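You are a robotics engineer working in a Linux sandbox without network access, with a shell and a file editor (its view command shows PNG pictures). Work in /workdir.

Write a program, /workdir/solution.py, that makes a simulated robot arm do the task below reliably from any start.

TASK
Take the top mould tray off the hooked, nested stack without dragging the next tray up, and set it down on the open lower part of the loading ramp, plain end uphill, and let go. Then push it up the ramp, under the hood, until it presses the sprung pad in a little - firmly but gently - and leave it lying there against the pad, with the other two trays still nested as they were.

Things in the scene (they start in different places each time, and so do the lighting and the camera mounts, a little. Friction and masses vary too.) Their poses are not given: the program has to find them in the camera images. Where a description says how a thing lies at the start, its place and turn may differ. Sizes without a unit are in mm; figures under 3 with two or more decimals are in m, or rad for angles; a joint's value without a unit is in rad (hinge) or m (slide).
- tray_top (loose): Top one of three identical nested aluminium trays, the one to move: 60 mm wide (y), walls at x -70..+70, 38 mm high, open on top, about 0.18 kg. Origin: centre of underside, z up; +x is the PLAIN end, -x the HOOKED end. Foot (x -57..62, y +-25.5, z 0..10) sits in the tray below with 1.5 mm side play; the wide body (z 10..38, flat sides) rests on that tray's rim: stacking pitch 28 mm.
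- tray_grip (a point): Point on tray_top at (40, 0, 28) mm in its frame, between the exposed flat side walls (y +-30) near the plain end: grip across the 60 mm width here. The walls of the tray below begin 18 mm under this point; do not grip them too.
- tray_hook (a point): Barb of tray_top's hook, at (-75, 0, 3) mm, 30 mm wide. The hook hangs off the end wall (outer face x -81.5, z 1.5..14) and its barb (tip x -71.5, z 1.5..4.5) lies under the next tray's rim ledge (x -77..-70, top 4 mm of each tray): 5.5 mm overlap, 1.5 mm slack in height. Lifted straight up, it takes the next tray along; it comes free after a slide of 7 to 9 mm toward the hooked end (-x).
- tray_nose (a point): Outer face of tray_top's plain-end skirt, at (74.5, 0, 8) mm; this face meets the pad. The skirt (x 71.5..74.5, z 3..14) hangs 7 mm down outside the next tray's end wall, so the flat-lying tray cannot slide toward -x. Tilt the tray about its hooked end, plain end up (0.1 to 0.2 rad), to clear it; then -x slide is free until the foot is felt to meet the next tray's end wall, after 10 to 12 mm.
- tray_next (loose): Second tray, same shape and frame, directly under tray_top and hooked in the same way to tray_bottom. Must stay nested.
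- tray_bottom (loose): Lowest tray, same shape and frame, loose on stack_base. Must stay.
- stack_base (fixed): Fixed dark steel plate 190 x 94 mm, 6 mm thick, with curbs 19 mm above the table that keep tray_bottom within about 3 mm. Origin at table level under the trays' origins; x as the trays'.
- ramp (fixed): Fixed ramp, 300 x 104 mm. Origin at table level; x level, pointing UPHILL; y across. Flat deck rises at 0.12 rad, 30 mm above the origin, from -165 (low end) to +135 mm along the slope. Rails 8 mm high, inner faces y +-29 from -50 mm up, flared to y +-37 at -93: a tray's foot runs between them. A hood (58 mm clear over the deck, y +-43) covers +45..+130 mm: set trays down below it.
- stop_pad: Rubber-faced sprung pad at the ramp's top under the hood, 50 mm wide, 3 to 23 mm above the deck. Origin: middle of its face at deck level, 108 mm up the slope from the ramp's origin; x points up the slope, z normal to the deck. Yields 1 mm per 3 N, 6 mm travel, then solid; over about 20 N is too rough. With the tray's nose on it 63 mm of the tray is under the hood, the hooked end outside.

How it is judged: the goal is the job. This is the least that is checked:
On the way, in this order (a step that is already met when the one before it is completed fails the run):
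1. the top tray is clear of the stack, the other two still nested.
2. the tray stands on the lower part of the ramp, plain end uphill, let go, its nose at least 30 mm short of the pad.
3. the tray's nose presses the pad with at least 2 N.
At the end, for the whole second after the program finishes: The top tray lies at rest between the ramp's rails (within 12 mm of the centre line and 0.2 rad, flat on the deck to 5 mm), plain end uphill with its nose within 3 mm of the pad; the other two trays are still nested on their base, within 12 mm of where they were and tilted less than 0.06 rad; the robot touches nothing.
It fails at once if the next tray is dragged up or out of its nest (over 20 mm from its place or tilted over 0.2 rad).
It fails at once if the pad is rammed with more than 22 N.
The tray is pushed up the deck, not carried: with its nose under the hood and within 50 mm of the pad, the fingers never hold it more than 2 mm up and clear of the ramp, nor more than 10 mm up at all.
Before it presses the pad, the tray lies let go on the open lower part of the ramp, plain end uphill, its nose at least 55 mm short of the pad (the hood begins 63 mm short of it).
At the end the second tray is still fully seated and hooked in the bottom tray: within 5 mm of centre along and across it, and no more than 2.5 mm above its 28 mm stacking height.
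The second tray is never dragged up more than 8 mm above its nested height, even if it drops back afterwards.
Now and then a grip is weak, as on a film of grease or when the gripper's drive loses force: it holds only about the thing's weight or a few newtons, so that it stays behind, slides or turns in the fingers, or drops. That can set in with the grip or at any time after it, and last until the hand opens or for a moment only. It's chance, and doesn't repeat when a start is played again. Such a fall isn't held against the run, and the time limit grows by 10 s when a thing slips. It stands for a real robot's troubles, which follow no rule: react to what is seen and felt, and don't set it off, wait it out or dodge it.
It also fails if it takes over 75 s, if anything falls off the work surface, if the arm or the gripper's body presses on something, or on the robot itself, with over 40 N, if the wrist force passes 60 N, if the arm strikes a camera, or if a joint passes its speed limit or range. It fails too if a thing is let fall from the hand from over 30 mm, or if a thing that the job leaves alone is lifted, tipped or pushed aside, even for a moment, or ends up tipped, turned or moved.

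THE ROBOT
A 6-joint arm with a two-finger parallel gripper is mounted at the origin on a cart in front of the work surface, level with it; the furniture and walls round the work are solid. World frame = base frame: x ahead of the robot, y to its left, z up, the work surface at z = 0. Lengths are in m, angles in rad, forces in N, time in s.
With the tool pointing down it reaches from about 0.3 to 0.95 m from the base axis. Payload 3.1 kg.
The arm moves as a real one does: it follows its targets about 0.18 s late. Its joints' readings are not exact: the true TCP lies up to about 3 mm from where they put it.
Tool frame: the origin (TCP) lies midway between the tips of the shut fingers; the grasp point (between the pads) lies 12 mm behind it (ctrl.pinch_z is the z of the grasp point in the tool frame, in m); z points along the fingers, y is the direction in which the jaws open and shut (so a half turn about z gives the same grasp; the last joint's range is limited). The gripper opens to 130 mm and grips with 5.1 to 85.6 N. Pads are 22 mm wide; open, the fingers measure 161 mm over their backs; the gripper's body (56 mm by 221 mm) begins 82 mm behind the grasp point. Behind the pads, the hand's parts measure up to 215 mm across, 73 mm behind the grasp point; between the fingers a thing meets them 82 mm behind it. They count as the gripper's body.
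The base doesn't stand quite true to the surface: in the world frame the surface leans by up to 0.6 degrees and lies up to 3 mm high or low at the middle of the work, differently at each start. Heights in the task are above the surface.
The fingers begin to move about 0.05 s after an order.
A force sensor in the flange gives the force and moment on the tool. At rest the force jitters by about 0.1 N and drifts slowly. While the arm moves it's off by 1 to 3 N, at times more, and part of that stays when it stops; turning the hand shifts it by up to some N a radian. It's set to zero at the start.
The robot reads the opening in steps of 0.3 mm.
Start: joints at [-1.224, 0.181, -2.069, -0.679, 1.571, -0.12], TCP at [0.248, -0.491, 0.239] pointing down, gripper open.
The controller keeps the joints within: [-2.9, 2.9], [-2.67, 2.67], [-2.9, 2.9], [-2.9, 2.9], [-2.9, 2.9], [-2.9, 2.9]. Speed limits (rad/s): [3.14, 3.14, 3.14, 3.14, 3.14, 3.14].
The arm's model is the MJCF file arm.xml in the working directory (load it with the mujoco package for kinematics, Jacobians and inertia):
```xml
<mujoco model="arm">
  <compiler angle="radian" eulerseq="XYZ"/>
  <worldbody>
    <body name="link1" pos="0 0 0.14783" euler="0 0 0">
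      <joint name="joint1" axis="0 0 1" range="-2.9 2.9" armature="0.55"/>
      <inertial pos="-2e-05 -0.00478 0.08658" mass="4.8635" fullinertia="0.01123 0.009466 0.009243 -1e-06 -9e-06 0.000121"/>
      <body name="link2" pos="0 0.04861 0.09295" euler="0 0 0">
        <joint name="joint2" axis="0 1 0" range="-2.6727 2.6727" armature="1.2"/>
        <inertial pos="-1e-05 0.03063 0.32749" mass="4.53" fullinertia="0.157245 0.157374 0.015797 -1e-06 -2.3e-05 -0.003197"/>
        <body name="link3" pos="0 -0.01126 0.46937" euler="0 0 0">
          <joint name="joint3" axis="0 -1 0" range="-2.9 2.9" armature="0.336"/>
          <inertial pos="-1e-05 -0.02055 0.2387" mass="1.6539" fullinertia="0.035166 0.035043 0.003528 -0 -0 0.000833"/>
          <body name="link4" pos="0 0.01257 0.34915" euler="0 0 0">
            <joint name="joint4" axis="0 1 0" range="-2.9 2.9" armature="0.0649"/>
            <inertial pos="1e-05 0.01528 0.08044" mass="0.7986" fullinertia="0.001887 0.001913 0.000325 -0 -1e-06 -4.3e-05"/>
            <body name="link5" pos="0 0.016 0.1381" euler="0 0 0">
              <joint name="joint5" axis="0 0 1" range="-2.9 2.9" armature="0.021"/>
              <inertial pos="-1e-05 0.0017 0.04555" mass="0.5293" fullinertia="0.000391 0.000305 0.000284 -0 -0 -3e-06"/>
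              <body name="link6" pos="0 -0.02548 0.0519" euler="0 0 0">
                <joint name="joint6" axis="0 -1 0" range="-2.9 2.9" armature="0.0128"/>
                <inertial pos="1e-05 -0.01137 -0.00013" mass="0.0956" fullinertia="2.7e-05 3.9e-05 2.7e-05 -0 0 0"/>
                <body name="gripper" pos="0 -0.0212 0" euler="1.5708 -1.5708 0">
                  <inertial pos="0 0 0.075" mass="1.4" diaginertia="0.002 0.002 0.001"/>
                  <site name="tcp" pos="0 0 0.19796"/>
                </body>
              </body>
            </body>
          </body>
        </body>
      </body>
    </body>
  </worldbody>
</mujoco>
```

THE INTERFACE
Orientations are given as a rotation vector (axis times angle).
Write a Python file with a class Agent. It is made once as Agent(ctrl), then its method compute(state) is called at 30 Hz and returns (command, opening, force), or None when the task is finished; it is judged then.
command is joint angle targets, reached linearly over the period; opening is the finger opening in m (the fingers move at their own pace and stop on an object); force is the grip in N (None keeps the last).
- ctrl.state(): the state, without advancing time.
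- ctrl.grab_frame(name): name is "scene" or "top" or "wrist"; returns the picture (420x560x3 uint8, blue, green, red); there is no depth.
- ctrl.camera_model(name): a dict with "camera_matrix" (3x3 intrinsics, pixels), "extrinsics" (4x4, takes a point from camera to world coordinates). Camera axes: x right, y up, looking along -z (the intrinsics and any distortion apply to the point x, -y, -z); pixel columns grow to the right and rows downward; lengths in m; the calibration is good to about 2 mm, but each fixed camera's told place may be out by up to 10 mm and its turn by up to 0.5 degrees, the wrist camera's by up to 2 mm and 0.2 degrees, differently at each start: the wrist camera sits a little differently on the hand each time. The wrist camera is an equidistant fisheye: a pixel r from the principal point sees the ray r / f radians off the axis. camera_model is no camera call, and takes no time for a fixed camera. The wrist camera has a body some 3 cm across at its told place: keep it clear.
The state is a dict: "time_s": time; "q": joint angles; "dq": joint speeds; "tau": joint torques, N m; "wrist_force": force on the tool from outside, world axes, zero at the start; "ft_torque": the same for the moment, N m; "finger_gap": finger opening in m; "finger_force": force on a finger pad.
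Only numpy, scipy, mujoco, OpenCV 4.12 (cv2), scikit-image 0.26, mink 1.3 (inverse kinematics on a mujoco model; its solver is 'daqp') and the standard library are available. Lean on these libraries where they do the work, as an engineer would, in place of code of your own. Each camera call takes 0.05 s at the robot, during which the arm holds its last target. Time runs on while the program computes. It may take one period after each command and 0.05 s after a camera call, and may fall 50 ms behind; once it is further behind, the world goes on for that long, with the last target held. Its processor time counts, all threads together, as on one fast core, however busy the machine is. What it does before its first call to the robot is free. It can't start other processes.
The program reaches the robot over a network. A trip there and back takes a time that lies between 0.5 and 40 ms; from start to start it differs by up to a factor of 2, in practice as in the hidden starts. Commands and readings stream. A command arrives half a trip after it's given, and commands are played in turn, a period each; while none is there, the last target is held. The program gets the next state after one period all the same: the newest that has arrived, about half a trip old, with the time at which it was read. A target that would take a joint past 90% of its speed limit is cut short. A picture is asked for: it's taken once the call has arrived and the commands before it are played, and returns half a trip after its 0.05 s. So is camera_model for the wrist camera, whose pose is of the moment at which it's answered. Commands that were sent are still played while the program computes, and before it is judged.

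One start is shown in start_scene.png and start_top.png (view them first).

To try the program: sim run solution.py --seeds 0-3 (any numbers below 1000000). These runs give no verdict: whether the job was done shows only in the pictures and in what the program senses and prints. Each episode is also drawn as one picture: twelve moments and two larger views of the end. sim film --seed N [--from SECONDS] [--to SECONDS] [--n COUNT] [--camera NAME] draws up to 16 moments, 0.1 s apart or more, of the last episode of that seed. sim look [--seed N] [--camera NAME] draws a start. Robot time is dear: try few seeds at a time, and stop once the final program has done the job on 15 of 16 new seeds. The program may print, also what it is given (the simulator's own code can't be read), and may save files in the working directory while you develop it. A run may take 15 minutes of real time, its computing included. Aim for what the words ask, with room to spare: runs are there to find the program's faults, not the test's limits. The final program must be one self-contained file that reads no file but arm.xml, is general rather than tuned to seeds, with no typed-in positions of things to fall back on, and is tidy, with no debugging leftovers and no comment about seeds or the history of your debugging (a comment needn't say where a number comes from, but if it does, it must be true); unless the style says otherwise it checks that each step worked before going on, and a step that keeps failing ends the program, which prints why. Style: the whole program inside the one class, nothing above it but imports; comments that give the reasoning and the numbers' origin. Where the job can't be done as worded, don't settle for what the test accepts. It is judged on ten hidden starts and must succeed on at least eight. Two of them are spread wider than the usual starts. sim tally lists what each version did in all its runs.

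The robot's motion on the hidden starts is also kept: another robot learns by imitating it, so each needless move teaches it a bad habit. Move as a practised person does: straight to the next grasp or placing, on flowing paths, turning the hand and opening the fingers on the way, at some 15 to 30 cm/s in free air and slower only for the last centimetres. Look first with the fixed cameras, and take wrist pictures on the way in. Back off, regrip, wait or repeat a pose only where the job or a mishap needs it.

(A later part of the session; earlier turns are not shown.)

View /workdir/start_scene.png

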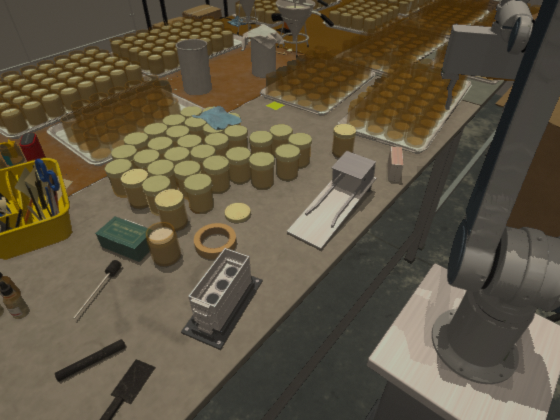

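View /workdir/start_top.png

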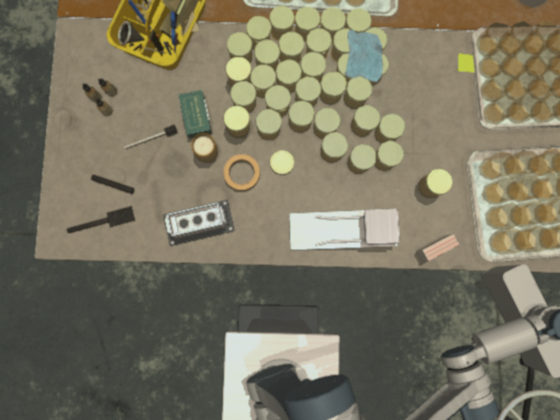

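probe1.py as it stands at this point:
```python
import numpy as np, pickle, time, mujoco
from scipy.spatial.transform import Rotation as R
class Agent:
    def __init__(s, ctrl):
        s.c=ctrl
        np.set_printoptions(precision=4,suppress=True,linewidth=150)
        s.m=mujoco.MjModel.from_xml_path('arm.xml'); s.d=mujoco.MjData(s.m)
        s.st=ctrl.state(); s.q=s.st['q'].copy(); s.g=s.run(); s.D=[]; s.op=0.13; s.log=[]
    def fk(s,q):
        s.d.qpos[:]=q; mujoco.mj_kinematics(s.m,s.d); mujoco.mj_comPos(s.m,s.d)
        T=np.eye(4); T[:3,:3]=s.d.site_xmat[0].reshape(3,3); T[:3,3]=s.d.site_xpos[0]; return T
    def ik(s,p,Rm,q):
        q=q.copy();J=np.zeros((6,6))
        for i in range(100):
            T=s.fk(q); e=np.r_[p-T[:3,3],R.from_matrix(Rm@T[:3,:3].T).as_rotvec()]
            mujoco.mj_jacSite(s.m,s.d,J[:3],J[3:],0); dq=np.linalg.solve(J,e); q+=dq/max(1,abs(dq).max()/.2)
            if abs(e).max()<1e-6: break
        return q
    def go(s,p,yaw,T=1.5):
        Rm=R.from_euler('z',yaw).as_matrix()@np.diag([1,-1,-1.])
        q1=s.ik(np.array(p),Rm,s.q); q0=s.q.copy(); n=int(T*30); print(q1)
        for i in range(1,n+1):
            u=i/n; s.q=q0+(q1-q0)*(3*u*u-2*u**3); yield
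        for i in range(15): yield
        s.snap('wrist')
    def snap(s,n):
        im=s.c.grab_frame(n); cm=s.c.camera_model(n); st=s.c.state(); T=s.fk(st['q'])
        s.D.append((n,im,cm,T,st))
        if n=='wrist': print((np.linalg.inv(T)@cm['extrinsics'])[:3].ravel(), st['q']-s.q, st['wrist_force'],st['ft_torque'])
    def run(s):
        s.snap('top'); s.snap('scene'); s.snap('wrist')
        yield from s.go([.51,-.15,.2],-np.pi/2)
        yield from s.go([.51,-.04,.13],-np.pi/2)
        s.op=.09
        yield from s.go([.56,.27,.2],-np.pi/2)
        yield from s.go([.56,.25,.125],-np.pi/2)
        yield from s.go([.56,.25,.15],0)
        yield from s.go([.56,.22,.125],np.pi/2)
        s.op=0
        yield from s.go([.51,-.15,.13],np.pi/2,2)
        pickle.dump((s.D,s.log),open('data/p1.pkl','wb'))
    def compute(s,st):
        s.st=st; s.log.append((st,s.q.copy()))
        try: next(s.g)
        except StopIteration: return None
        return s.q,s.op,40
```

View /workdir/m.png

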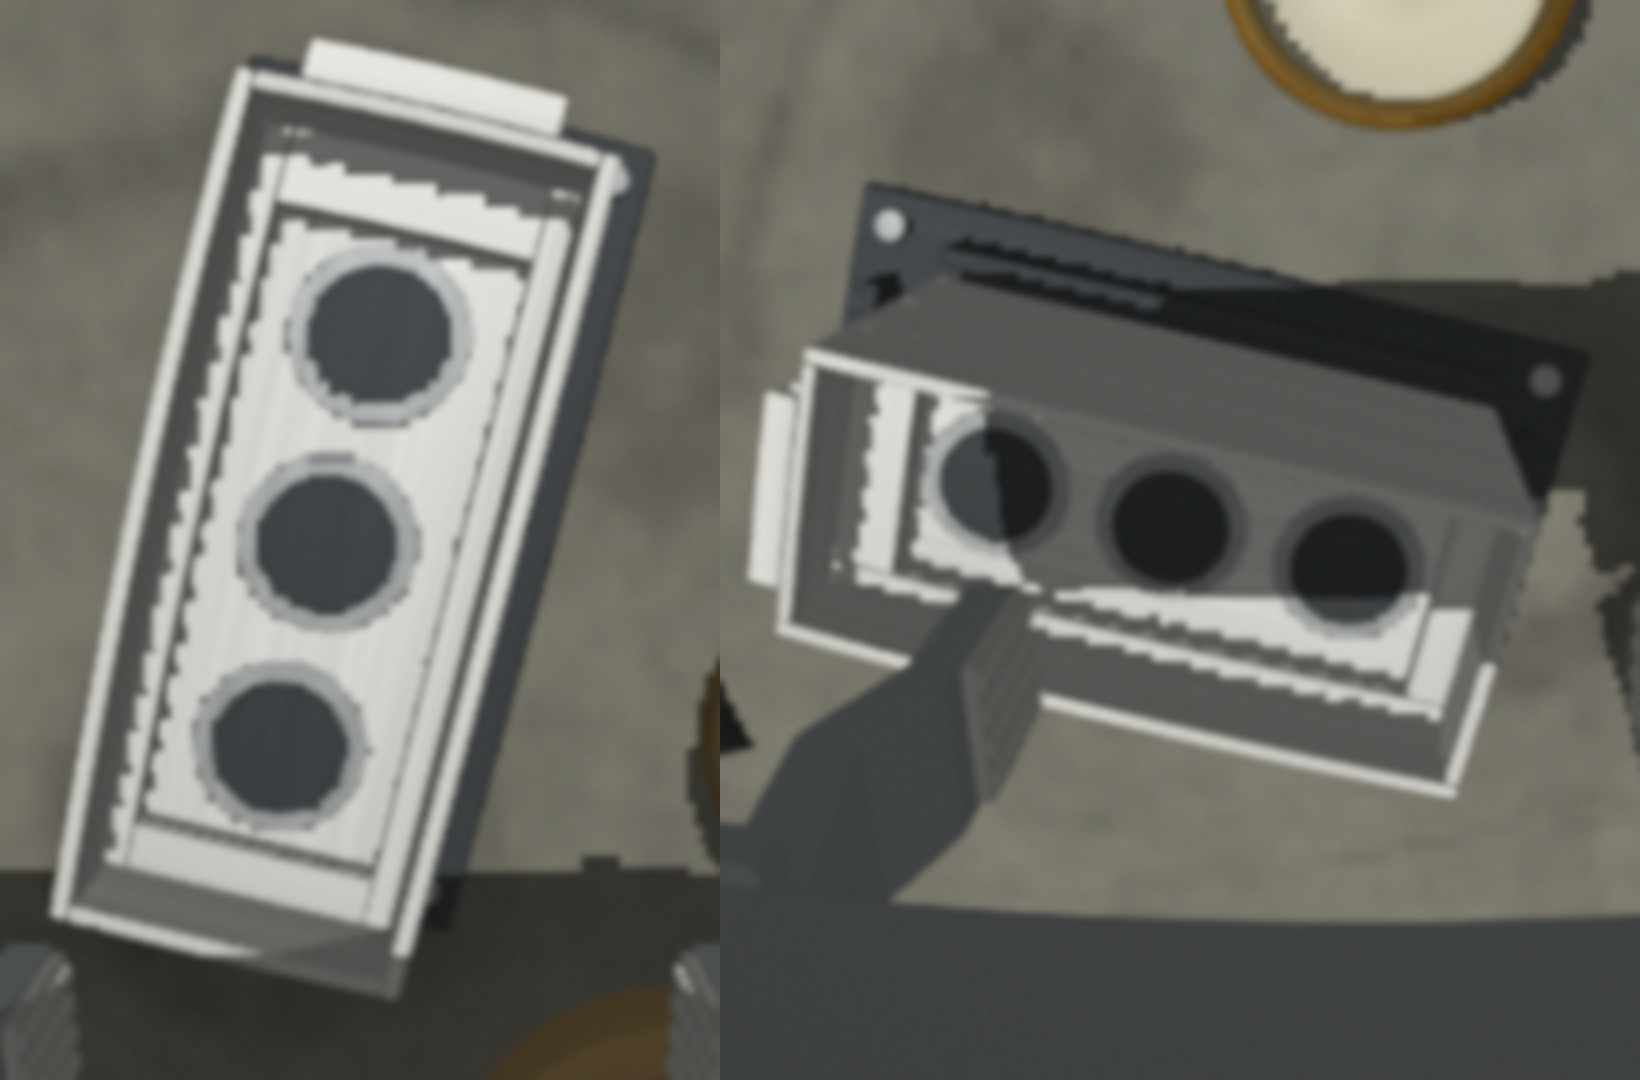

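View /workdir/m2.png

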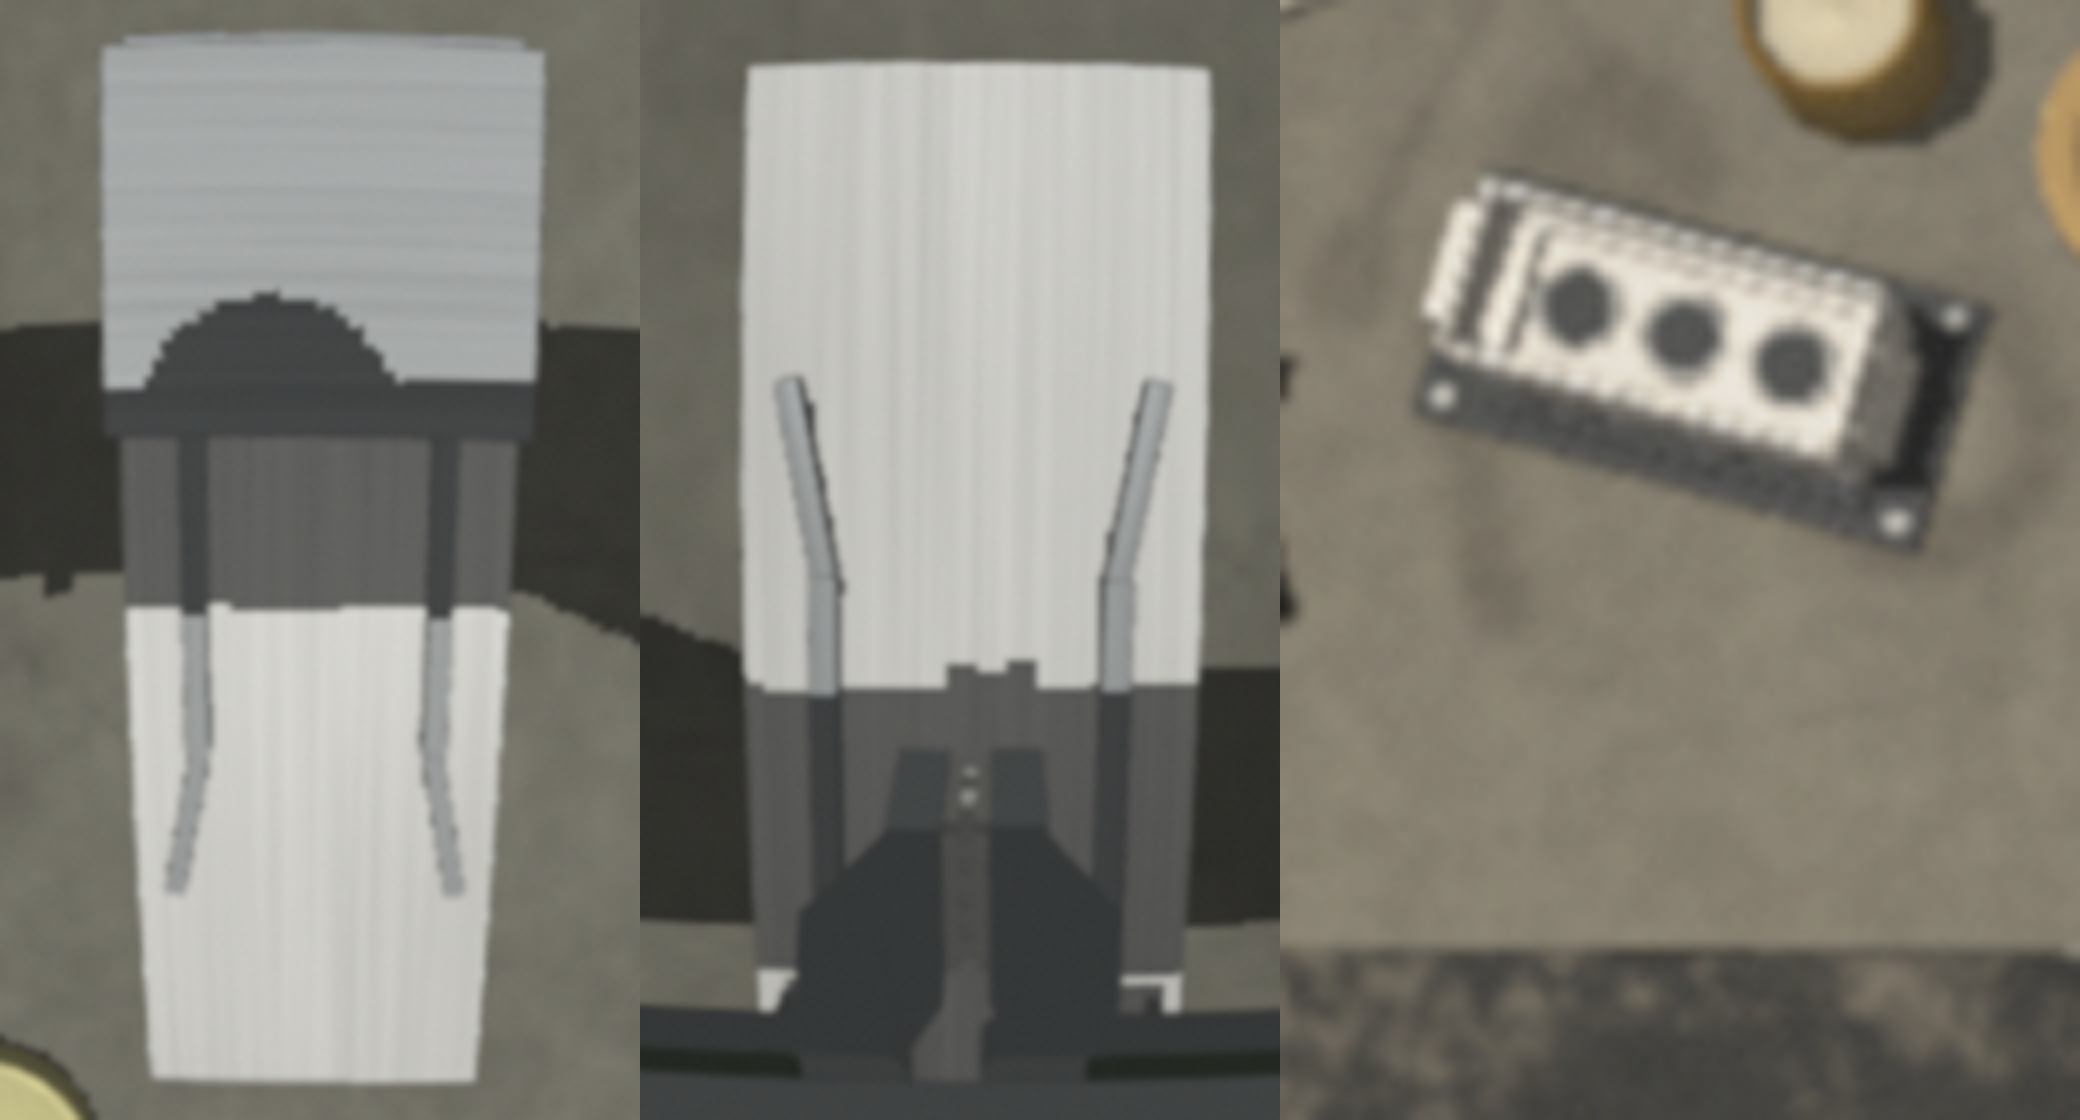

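```bash
cd /workdir; python -c "import matplotlib; print(matplotlib.__version__)"; cat > plot.py <<'E'
import cv2,numpy as np
def plot(t,rows,fn,W=1600,H=220):
    out=[];col=[(0,0,220),(0,150,0),(220,0,0),(0,150,200),(150,0,150),(0,0,0)]
    t=np.array(t)
    for name,Y in rows:
        Y=np.array(Y,float).reshape(len(t),-1); im=np.full((H,W,3),255,np.uint8); lo,hi=Y.min(),Y.max()+1e-9
        X=60+(t-t[0])/(t[-1]-t[0])*(W-70)
        for k in np.arange(np.ceil(t[0]*2)/2,t[-1],.5):
            x=int(60+(k-t[0])/(t[-1]-t[0])*(W-70)); cv2.line(im,(x,0),(x,H),(225,)*3); cv2.putText(im,'%g'%k,(x,H-2),0,.35,(0,0,0))
        for v in np.linspace(lo,hi,6):
            y=int(H-15-(v-lo)/(hi-lo)*(H-30)); cv2.line(im,(60,y),(W,y),(225,)*3); cv2.putText(im,'%.3g'%v,(0,y+4),0,.4,(0,0,0))
        for j in range(Y.shape[1]):
            cv2.polylines(im,[np.c_[X,H-15-(Y[:,j]-lo)/(hi-lo)*(H-30)].astype(np.int32)],False,col[j%6],1,cv2.LINE_AA)
        cv2.putText(im,name,(70,12),0,.5,(0,0,0)); out.append(im)
    cv2.imwrite(fn,np.vstack(out))
E
python -c "
import pickle,numpy as np
from plot import plot
D,l=pickle.load(open('data/p1.pkl','rb'))
t=[s['time_s'] for s,q in l]
plot(t,[('q1',[(s['q'][0],q[0]) for s,q in l]),('dq',[s['dq'] for s,q in l]),('F',[s['wrist_force'] for s,q in l]),('T',[s['ft_torque'] for s,q in l]),('gap',[s['finger_gap'] for s,q in l])],'m.png')
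for s,q in l[:64]: print(round(s['time_s'],4),round(s['q'][0],4),round(q[0],4),s['wrist_force'].round(2))
print([(round(d[4]['time_s'],4)) for d in D])
"
```

View /workdir/m.png

View /workdir/pics/film_2_0.png

```text
0.0 -1.223 -1.223 [0. 0. 0.]
0.2417 -1.223 -1.2218 [-0.02 -0.09  0.06]
0.275 -1.223 -1.2184 [0.03 0.01 0.15]
0.3083 -1.223 -1.2127 [ 0.12 -0.23 -0.08]
0.3417 -1.2229 -1.2049 [-0.32 -0.06  0.16]
0.375 -1.2227 -1.1952 [-0.26 -0.04  0.61]
0.4083 -1.2219 -1.1835 [-1.51 -0.95  0.25]
0.4417 -1.2181 -1.1702 [-2.72 -1.35 -0.09]
0.475 -1.2123 -1.1551 [-0.74 -0.56 -1.21]
0.5083 -1.2049 -1.1385 [-1.77 -0.39 -0.48]
0.5417 -1.1959 -1.1205 [-1.67 -1.16 -0.38]
0.575 -1.1852 -1.1011 [-1.59 -0.02 -1.07]
0.6083 -1.1728 -1.0805 [-1.16 -0.82  0.55]
0.6417 -1.1589 -1.0588 [-1.15 -0.02  0.45]
0.675 -1.1433 -1.036 [-1.9  -0.36 -0.05]
0.7083 -1.1263 -1.0123 [-1.62 -1.24  0.21]
0.7417 -1.108 -0.9879 [-1.66 -1.25 -0.33]
0.775 -1.0884 -0.9627 [-1.47 -0.73  0.27]
0.8083 -1.0676 -0.937 [-0.81 -1.61 -0.15]
0.8417 -1.0458 -0.9107 [ 0.15 -1.67 -0.46]
0.875 -1.0229 -0.8841 [ 0.13 -0.7  -0.49]
0.9083 -0.9993 -0.8573 [ 0.36 -1.69 -0.83]
0.9417 -0.9749 -0.8302 [ 0.32 -2.24 -0.58]
0.975 -0.9498 -0.8032 [ 0.14 -1.12 -0.41]
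1.0083 -0.9242 -0.7761 [ 1.73 -0.71 -0.7 ]
1.0417 -0.8982 -0.7493 [ 1.24 -0.48  0.41]
1.075 -0.8718 -0.7227 [ 1.06 -0.22 -0.12]
1.1083 -0.8453 -0.6964 [ 1.99 -0.48 -0.77]
1.1417 -0.8186 -0.6707 [ 2.09 -0.59 -0.22]
1.175 -0.7918 -0.6455 [ 2.27 -1.81 -0.37]
1.2083 -0.7649 -0.6211 [ 2.81 -0.42 -0.57]
1.2417 -0.738 -0.5974 [ 1.37 -0.33 -0.25]
1.275 -0.711 -0.5747 [ 1.89 -1.3   0.03]
1.3083 -0.6842 -0.5529 [ 1.36  0.05 -0.61]
1.3417 -0.6591 -0.5323 [ 2.7  -0.22 -1.4 ]
1.375 -0.6348 -0.5129 [ 2.63 -0.31 -1.34]
1.4083 -0.6111 -0.4949 [ 3.27  0.55 -0.61]
1.4417 -0.5883 -0.4783 [ 3.22 -1.6  -0.49]
1.475 -0.5664 -0.4632 [ 2.83 -0.36 -0.39]
1.5083 -0.5456 -0.4499 [ 3.96 -0.26 -0.66]
1.5417 -0.5259 -0.4382 [ 3.13 -0.08 -0.57]
1.575 -0.5076 -0.4285 [ 3.09 -0.1  -0.13]
1.6083 -0.4906 -0.4207 [ 3.52  0.33 -0.  ]
1.6417 -0.4751 -0.415 [ 4.23 -0.5   0.78]
1.675 -0.4613 -0.4116 [ 2.93 -0.59 -0.21]
1.7083 -0.4491 -0.4104 [ 3.8  -0.11 -0.35]
1.7417 -0.4388 -0.4104 [ 4.09  0.11 -0.18]
1.775 -0.4303 -0.4104 [ 3.35  0.59 -0.33]
1.8083 -0.4238 -0.4104 [ 3.56 -0.19 -0.57]
1.8417 -0.4192 -0.4104 [ 3.16 -0.5  -0.3 ]
1.875 -0.416 -0.4104 [ 3.22 -0.56 -0.41]
1.9083 -0.4138 -0.4104 [ 3.54 -1.18 -0.55]
1.9417 -0.4125 -0.4104 [ 3.74 -0.94 -0.58]
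1.975 -0.4117 -0.4104 [ 3.5  -1.28 -0.4 ]
2.0083 -0.4112 -0.4104 [ 3.48 -1.06 -0.36]
2.0417 -0.4109 -0.4104 [ 3.33 -1.18 -0.71]
2.075 -0.4108 -0.4104 [ 3.47 -1.25 -0.82]
2.1083 -0.4107 -0.4104 [ 3.01 -1.17 -0.75]
2.1417 -0.4107 -0.4104 [ 3.46 -1.   -0.68]
2.175 -0.4107 -0.4104 [ 3.07 -1.22 -0.88]
2.2083 -0.4107 -0.4104 [ 2.69 -0.95 -0.67]
2.325 -0.4107 -0.4101 [ 3.1  -1.37 -0.87]
2.3583 -0.4107 -0.4092 [ 3.07 -0.75 -0.91]
2.3917 -0.4107 -0.4078 [ 3.24 -1.35 -1.26]
[0.0583, 0.125, 0.2083, 2.2917, 4.375, 6.4583, 8.5417, 10.6333, 12.7167, 15.3]
Traceback (most recent call last):
  File "<string>", line 1, in <module>
    import matplotlib; print(matplotlib.__version__)
    ^^^^^^^^^^^^^^^^^
ModuleNotFoundError: No module named 'matplotlib'
```

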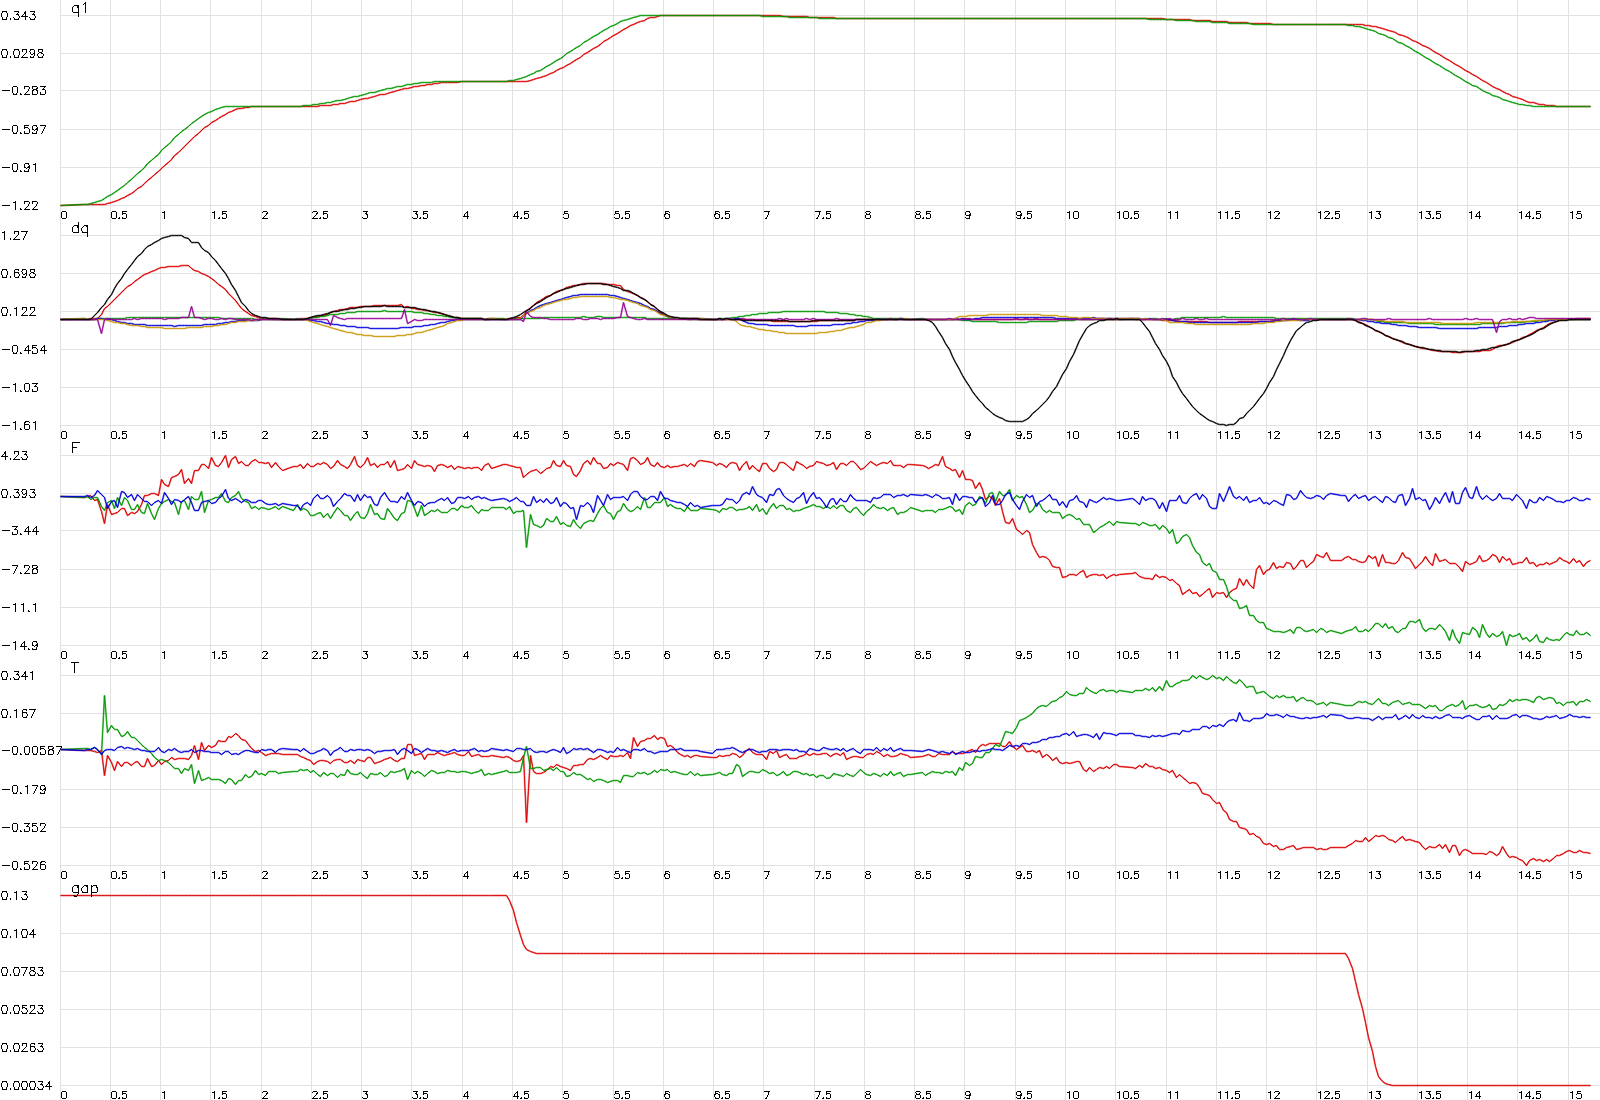

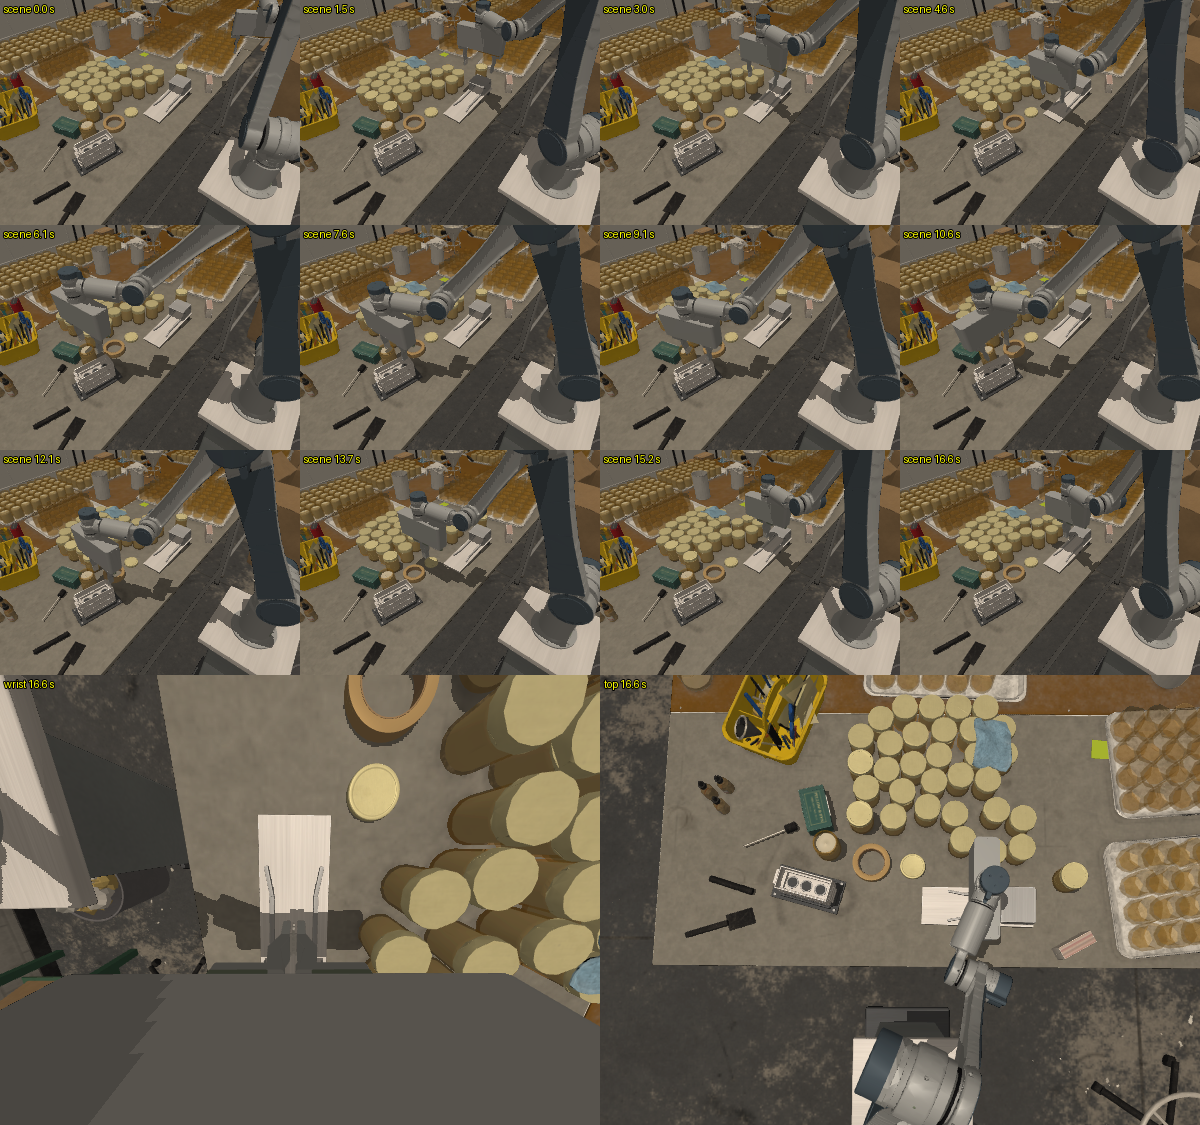

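```bash
cd /workdir; cat > meas.py <<'E'
import pickle,cv2,numpy as np
from scipy.optimize import least_squares
from scipy.spatial.transform import Rotation as R
np.set_printoptions(precision=2,suppress=True,linewidth=150)
D,l=pickle.load(open('data/p1.pkl','rb'))
def proj(i,P):
    n,im,cm,T,st=D[i];E=cm['extrinsics'];K=cm['camera_matrix']
    c=(P-E[:3,3])@E[:3,:3]*[1,-1,-1]
    if n=='wrist':
        r=np.hypot(c[:,0],c[:,1]);s=np.arctan2(r,c[:,2])/r
    else: s=1/c[:,2]
    return c[:,:2]*s[:,None]*K[0,0]+K[:2,2]
def tri(obs):
    f=lambda p:np.concatenate([proj(i,p[None])[0]-uv for i,uv in obs])
    r=least_squares(f,[.5,0,0]);return r.x,r.fun
if __name__=='__main__':
    print('jar',tri([(3,(120,152)),(4,(50,130))]))
    print('jar',tri([(0,(341,150)),(3,(120,152))]))
    # tray pose by rim corners in view 8
    C=np.array([[-70,30,38],[-70,-30,38],[70,-30,38],[70,30,38]])/1e3
    uv=np.array([[622,155],[238,65],[50,915],[400,1000]])/4+[170,10]-.375
    def pose(x):
        T=np.eye(4);T[:3,:3]=R.from_euler('z',x[3]).as_matrix();T[:3,3]=x[:3];return T
    for C_ in (C,C*[1,-1,1]):
        r=least_squares(lambda x:(proj(8,C_@pose(x)[:3,:3].T+x[:3])-uv).ravel(),[.56,.25,.062,-1.8]);print(r.x*1e3,r.fun)
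        if r.cost<20: T=pose(r.x)
    def ortho(i,T,z,xr,yr,s=6):
        X,Y=np.meshgrid(np.arange(*xr,1/s),np.arange(*yr,1/s));P=np.c_[X.ravel(),Y.ravel(),np.full(X.size,z)]/1e3
        u=proj(i,P@T[:3,:3].T+T[:3,3]).reshape(*X.shape,2).astype(np.float32)
        im=cv2.remap(D[i][1],u[...,0],u[...,1],cv2.INTER_CUBIC)
        for x in range(xr[0],xr[1],10):
            for y in range(yr[0],yr[1],10): cv2.circle(im,((x-xr[0])*s,(y-yr[0])*s),2,(0,0,255) if x and y else (0,255,0),-1)
        return im
    a=np.hstack([np.vstack([ortho(i,T,z,(-90,90),(-40,40),5) for i in (8,7,5)]) for z in (38,3)])
    cv2.imwrite('m.png',a)
E
python meas.py
```

View /workdir/m.png

```text
jar (array([ 0.94, -0.15, -0.34]), array([-26.78,  11.95,  24.79,  -9.8 ]))
jar (array([ 0.75, -0.18, -0.13]), array([ 7.06, -7.91,  4.76,  3.42]))
[  553.51   286.62    68.33 -1816.21] [ 0.09  0.04 -0.07 -0.09  0.18  0.15 -0.2  -0.13]
[  547.36   280.77   -30.55 -1819.05] [-88.79  14.11  71.89  52.08  81.32 -15.89 -66.68 -51.84]
```

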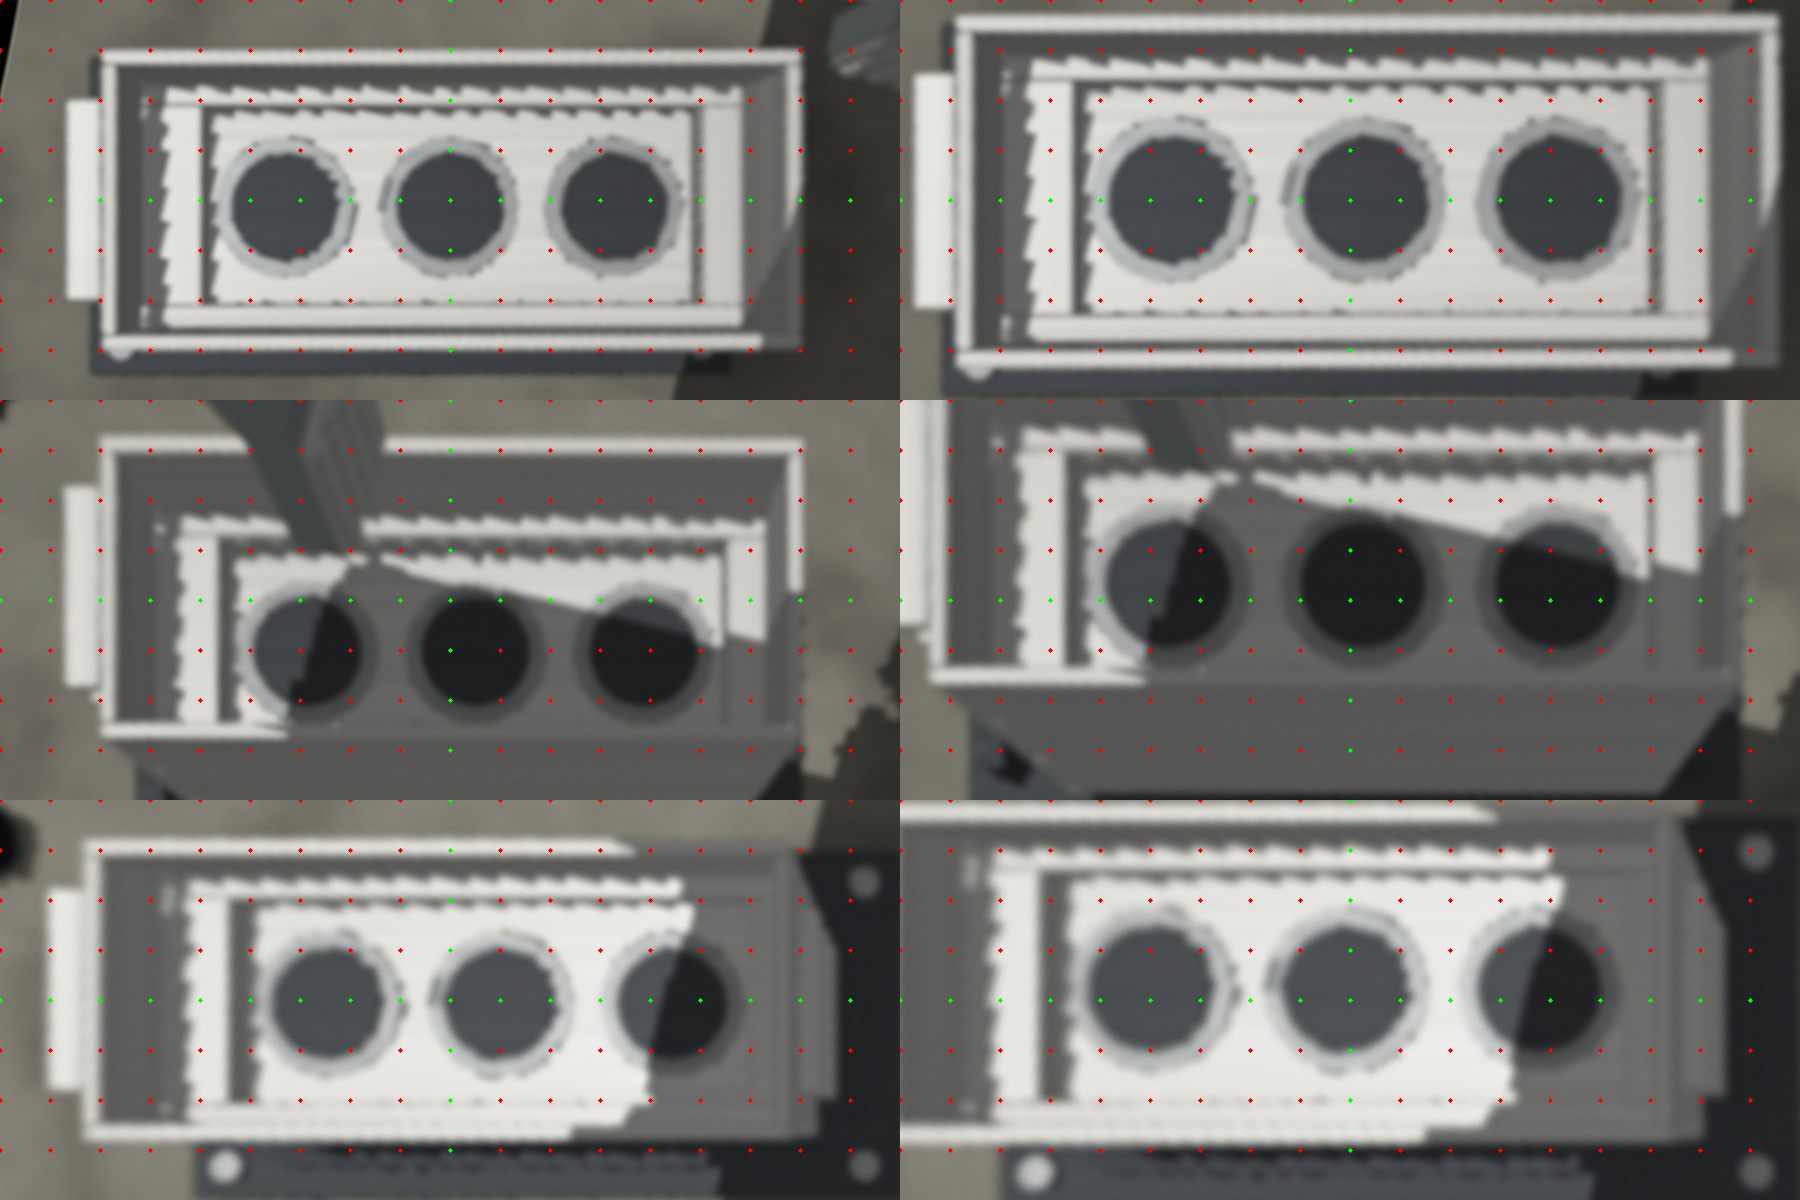

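```bash
cd /workdir; cat > meas2.py <<'E'
from meas import *
def pose(x):
    T=np.eye(4);T[:3,:3]=R.from_euler('ZY',[x[3],-.12]).as_matrix();T[:3,3]=x[:3];return T
# low corners in views 3,4,9
obs=[(3,(-165,52,0),(228,289)),(3,(-165,-52,0),(309,290)),(4,(-165,52,0),(212,226)),(4,(-165,-52,0),(319,227)),(3,(-93,39.5,8),(233.6,243)),(3,(-93,-39.5,8),(303,243)),(3,(-50,31.5,8),(239,206)),(3,(-50,-31.5,8),(298,206)),(4,(-93,39.5,8),(220,154)),(4,(-93,-39.5,8),(312,154))]
def f(x):
    T=pose(x);return np.concatenate([proj(i,(T[:3,:3]@np.array(P)/1e3+T[:3,3])[None])[0]-uv for i,P,uv in obs])
r=least_squares(f,[.51,-.18,.03,-1.57]);print(r.x*1e3,r.fun);T=pose(r.x)
def ortho(i,T,z,xr,yr,s=6):
    X,Y=np.meshgrid(np.arange(*xr,1/s),np.arange(*yr,1/s));P=np.c_[X.ravel(),Y.ravel(),np.full(X.size,z)]/1e3
    u=proj(i,P@T[:3,:3].T+T[:3,3]).reshape(*X.shape,2).astype(np.float32)
    im=cv2.remap(D[i][1],u[...,0],u[...,1],cv2.INTER_CUBIC)
    for x in range(xr[0],xr[1],10):
        for y in range(yr[0],yr[1],10): cv2.circle(im,((x-xr[0])*s,(y-yr[0])*s),1 if x%50 else 2,(0,0,255) if x and y else (0,255,0),-1)
    return im
cv2.imwrite('m.png',np.vstack([ortho(i,T,z,(-180,150),(-60,60),4) for i,z in ((3,8),(9,8),(3,62),(0,62))]))
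print('jar',tri([(3,(110,77)),(0,(370,158))]),tri([(3,(110,77)),(1,(293,134))]))
print('jar',tri([(3,(124,155)),(4,(48,127))]),tri([(3,(124,155)),(0,(341,150))]))
cv2.imwrite('m2.png',np.hstack([cv2.resize(D[1][1][90:260,180:420],None,fx=4,fy=4),cv2.resize(D[0][1][80:250,220:460],None,fx=4,fy=4)]))
E
python meas2.py
```

View /workdir/m.png

View /workdir/m2.png

```text
[  506.64  -187.38    34.67 -1581.83] [-0.67 -0.26 -0.69 -0.46  0.24 -1.33  1.27 -1.28  0.06 -0.18 -0.79  0.46  0.36  2.35 -1.17  2.86  0.43 -1.12  0.32 -0.41]
jar (array([ 0.68, -0.28,  0.03]), array([ 4.2 ,  8.33, 20.3 , -7.36])) (array([ 0.66, -0.28,  0.09]), array([-0.25,  0.09,  0.72,  0.38]))
jar (array([ 0.88, -0.15, -0.24]), array([-28.51,  12.82,  26.04, -10.17])) (array([ 0.75, -0.18, -0.14]), array([ 3.88,  2.65,  5.47, -6.48]))
```

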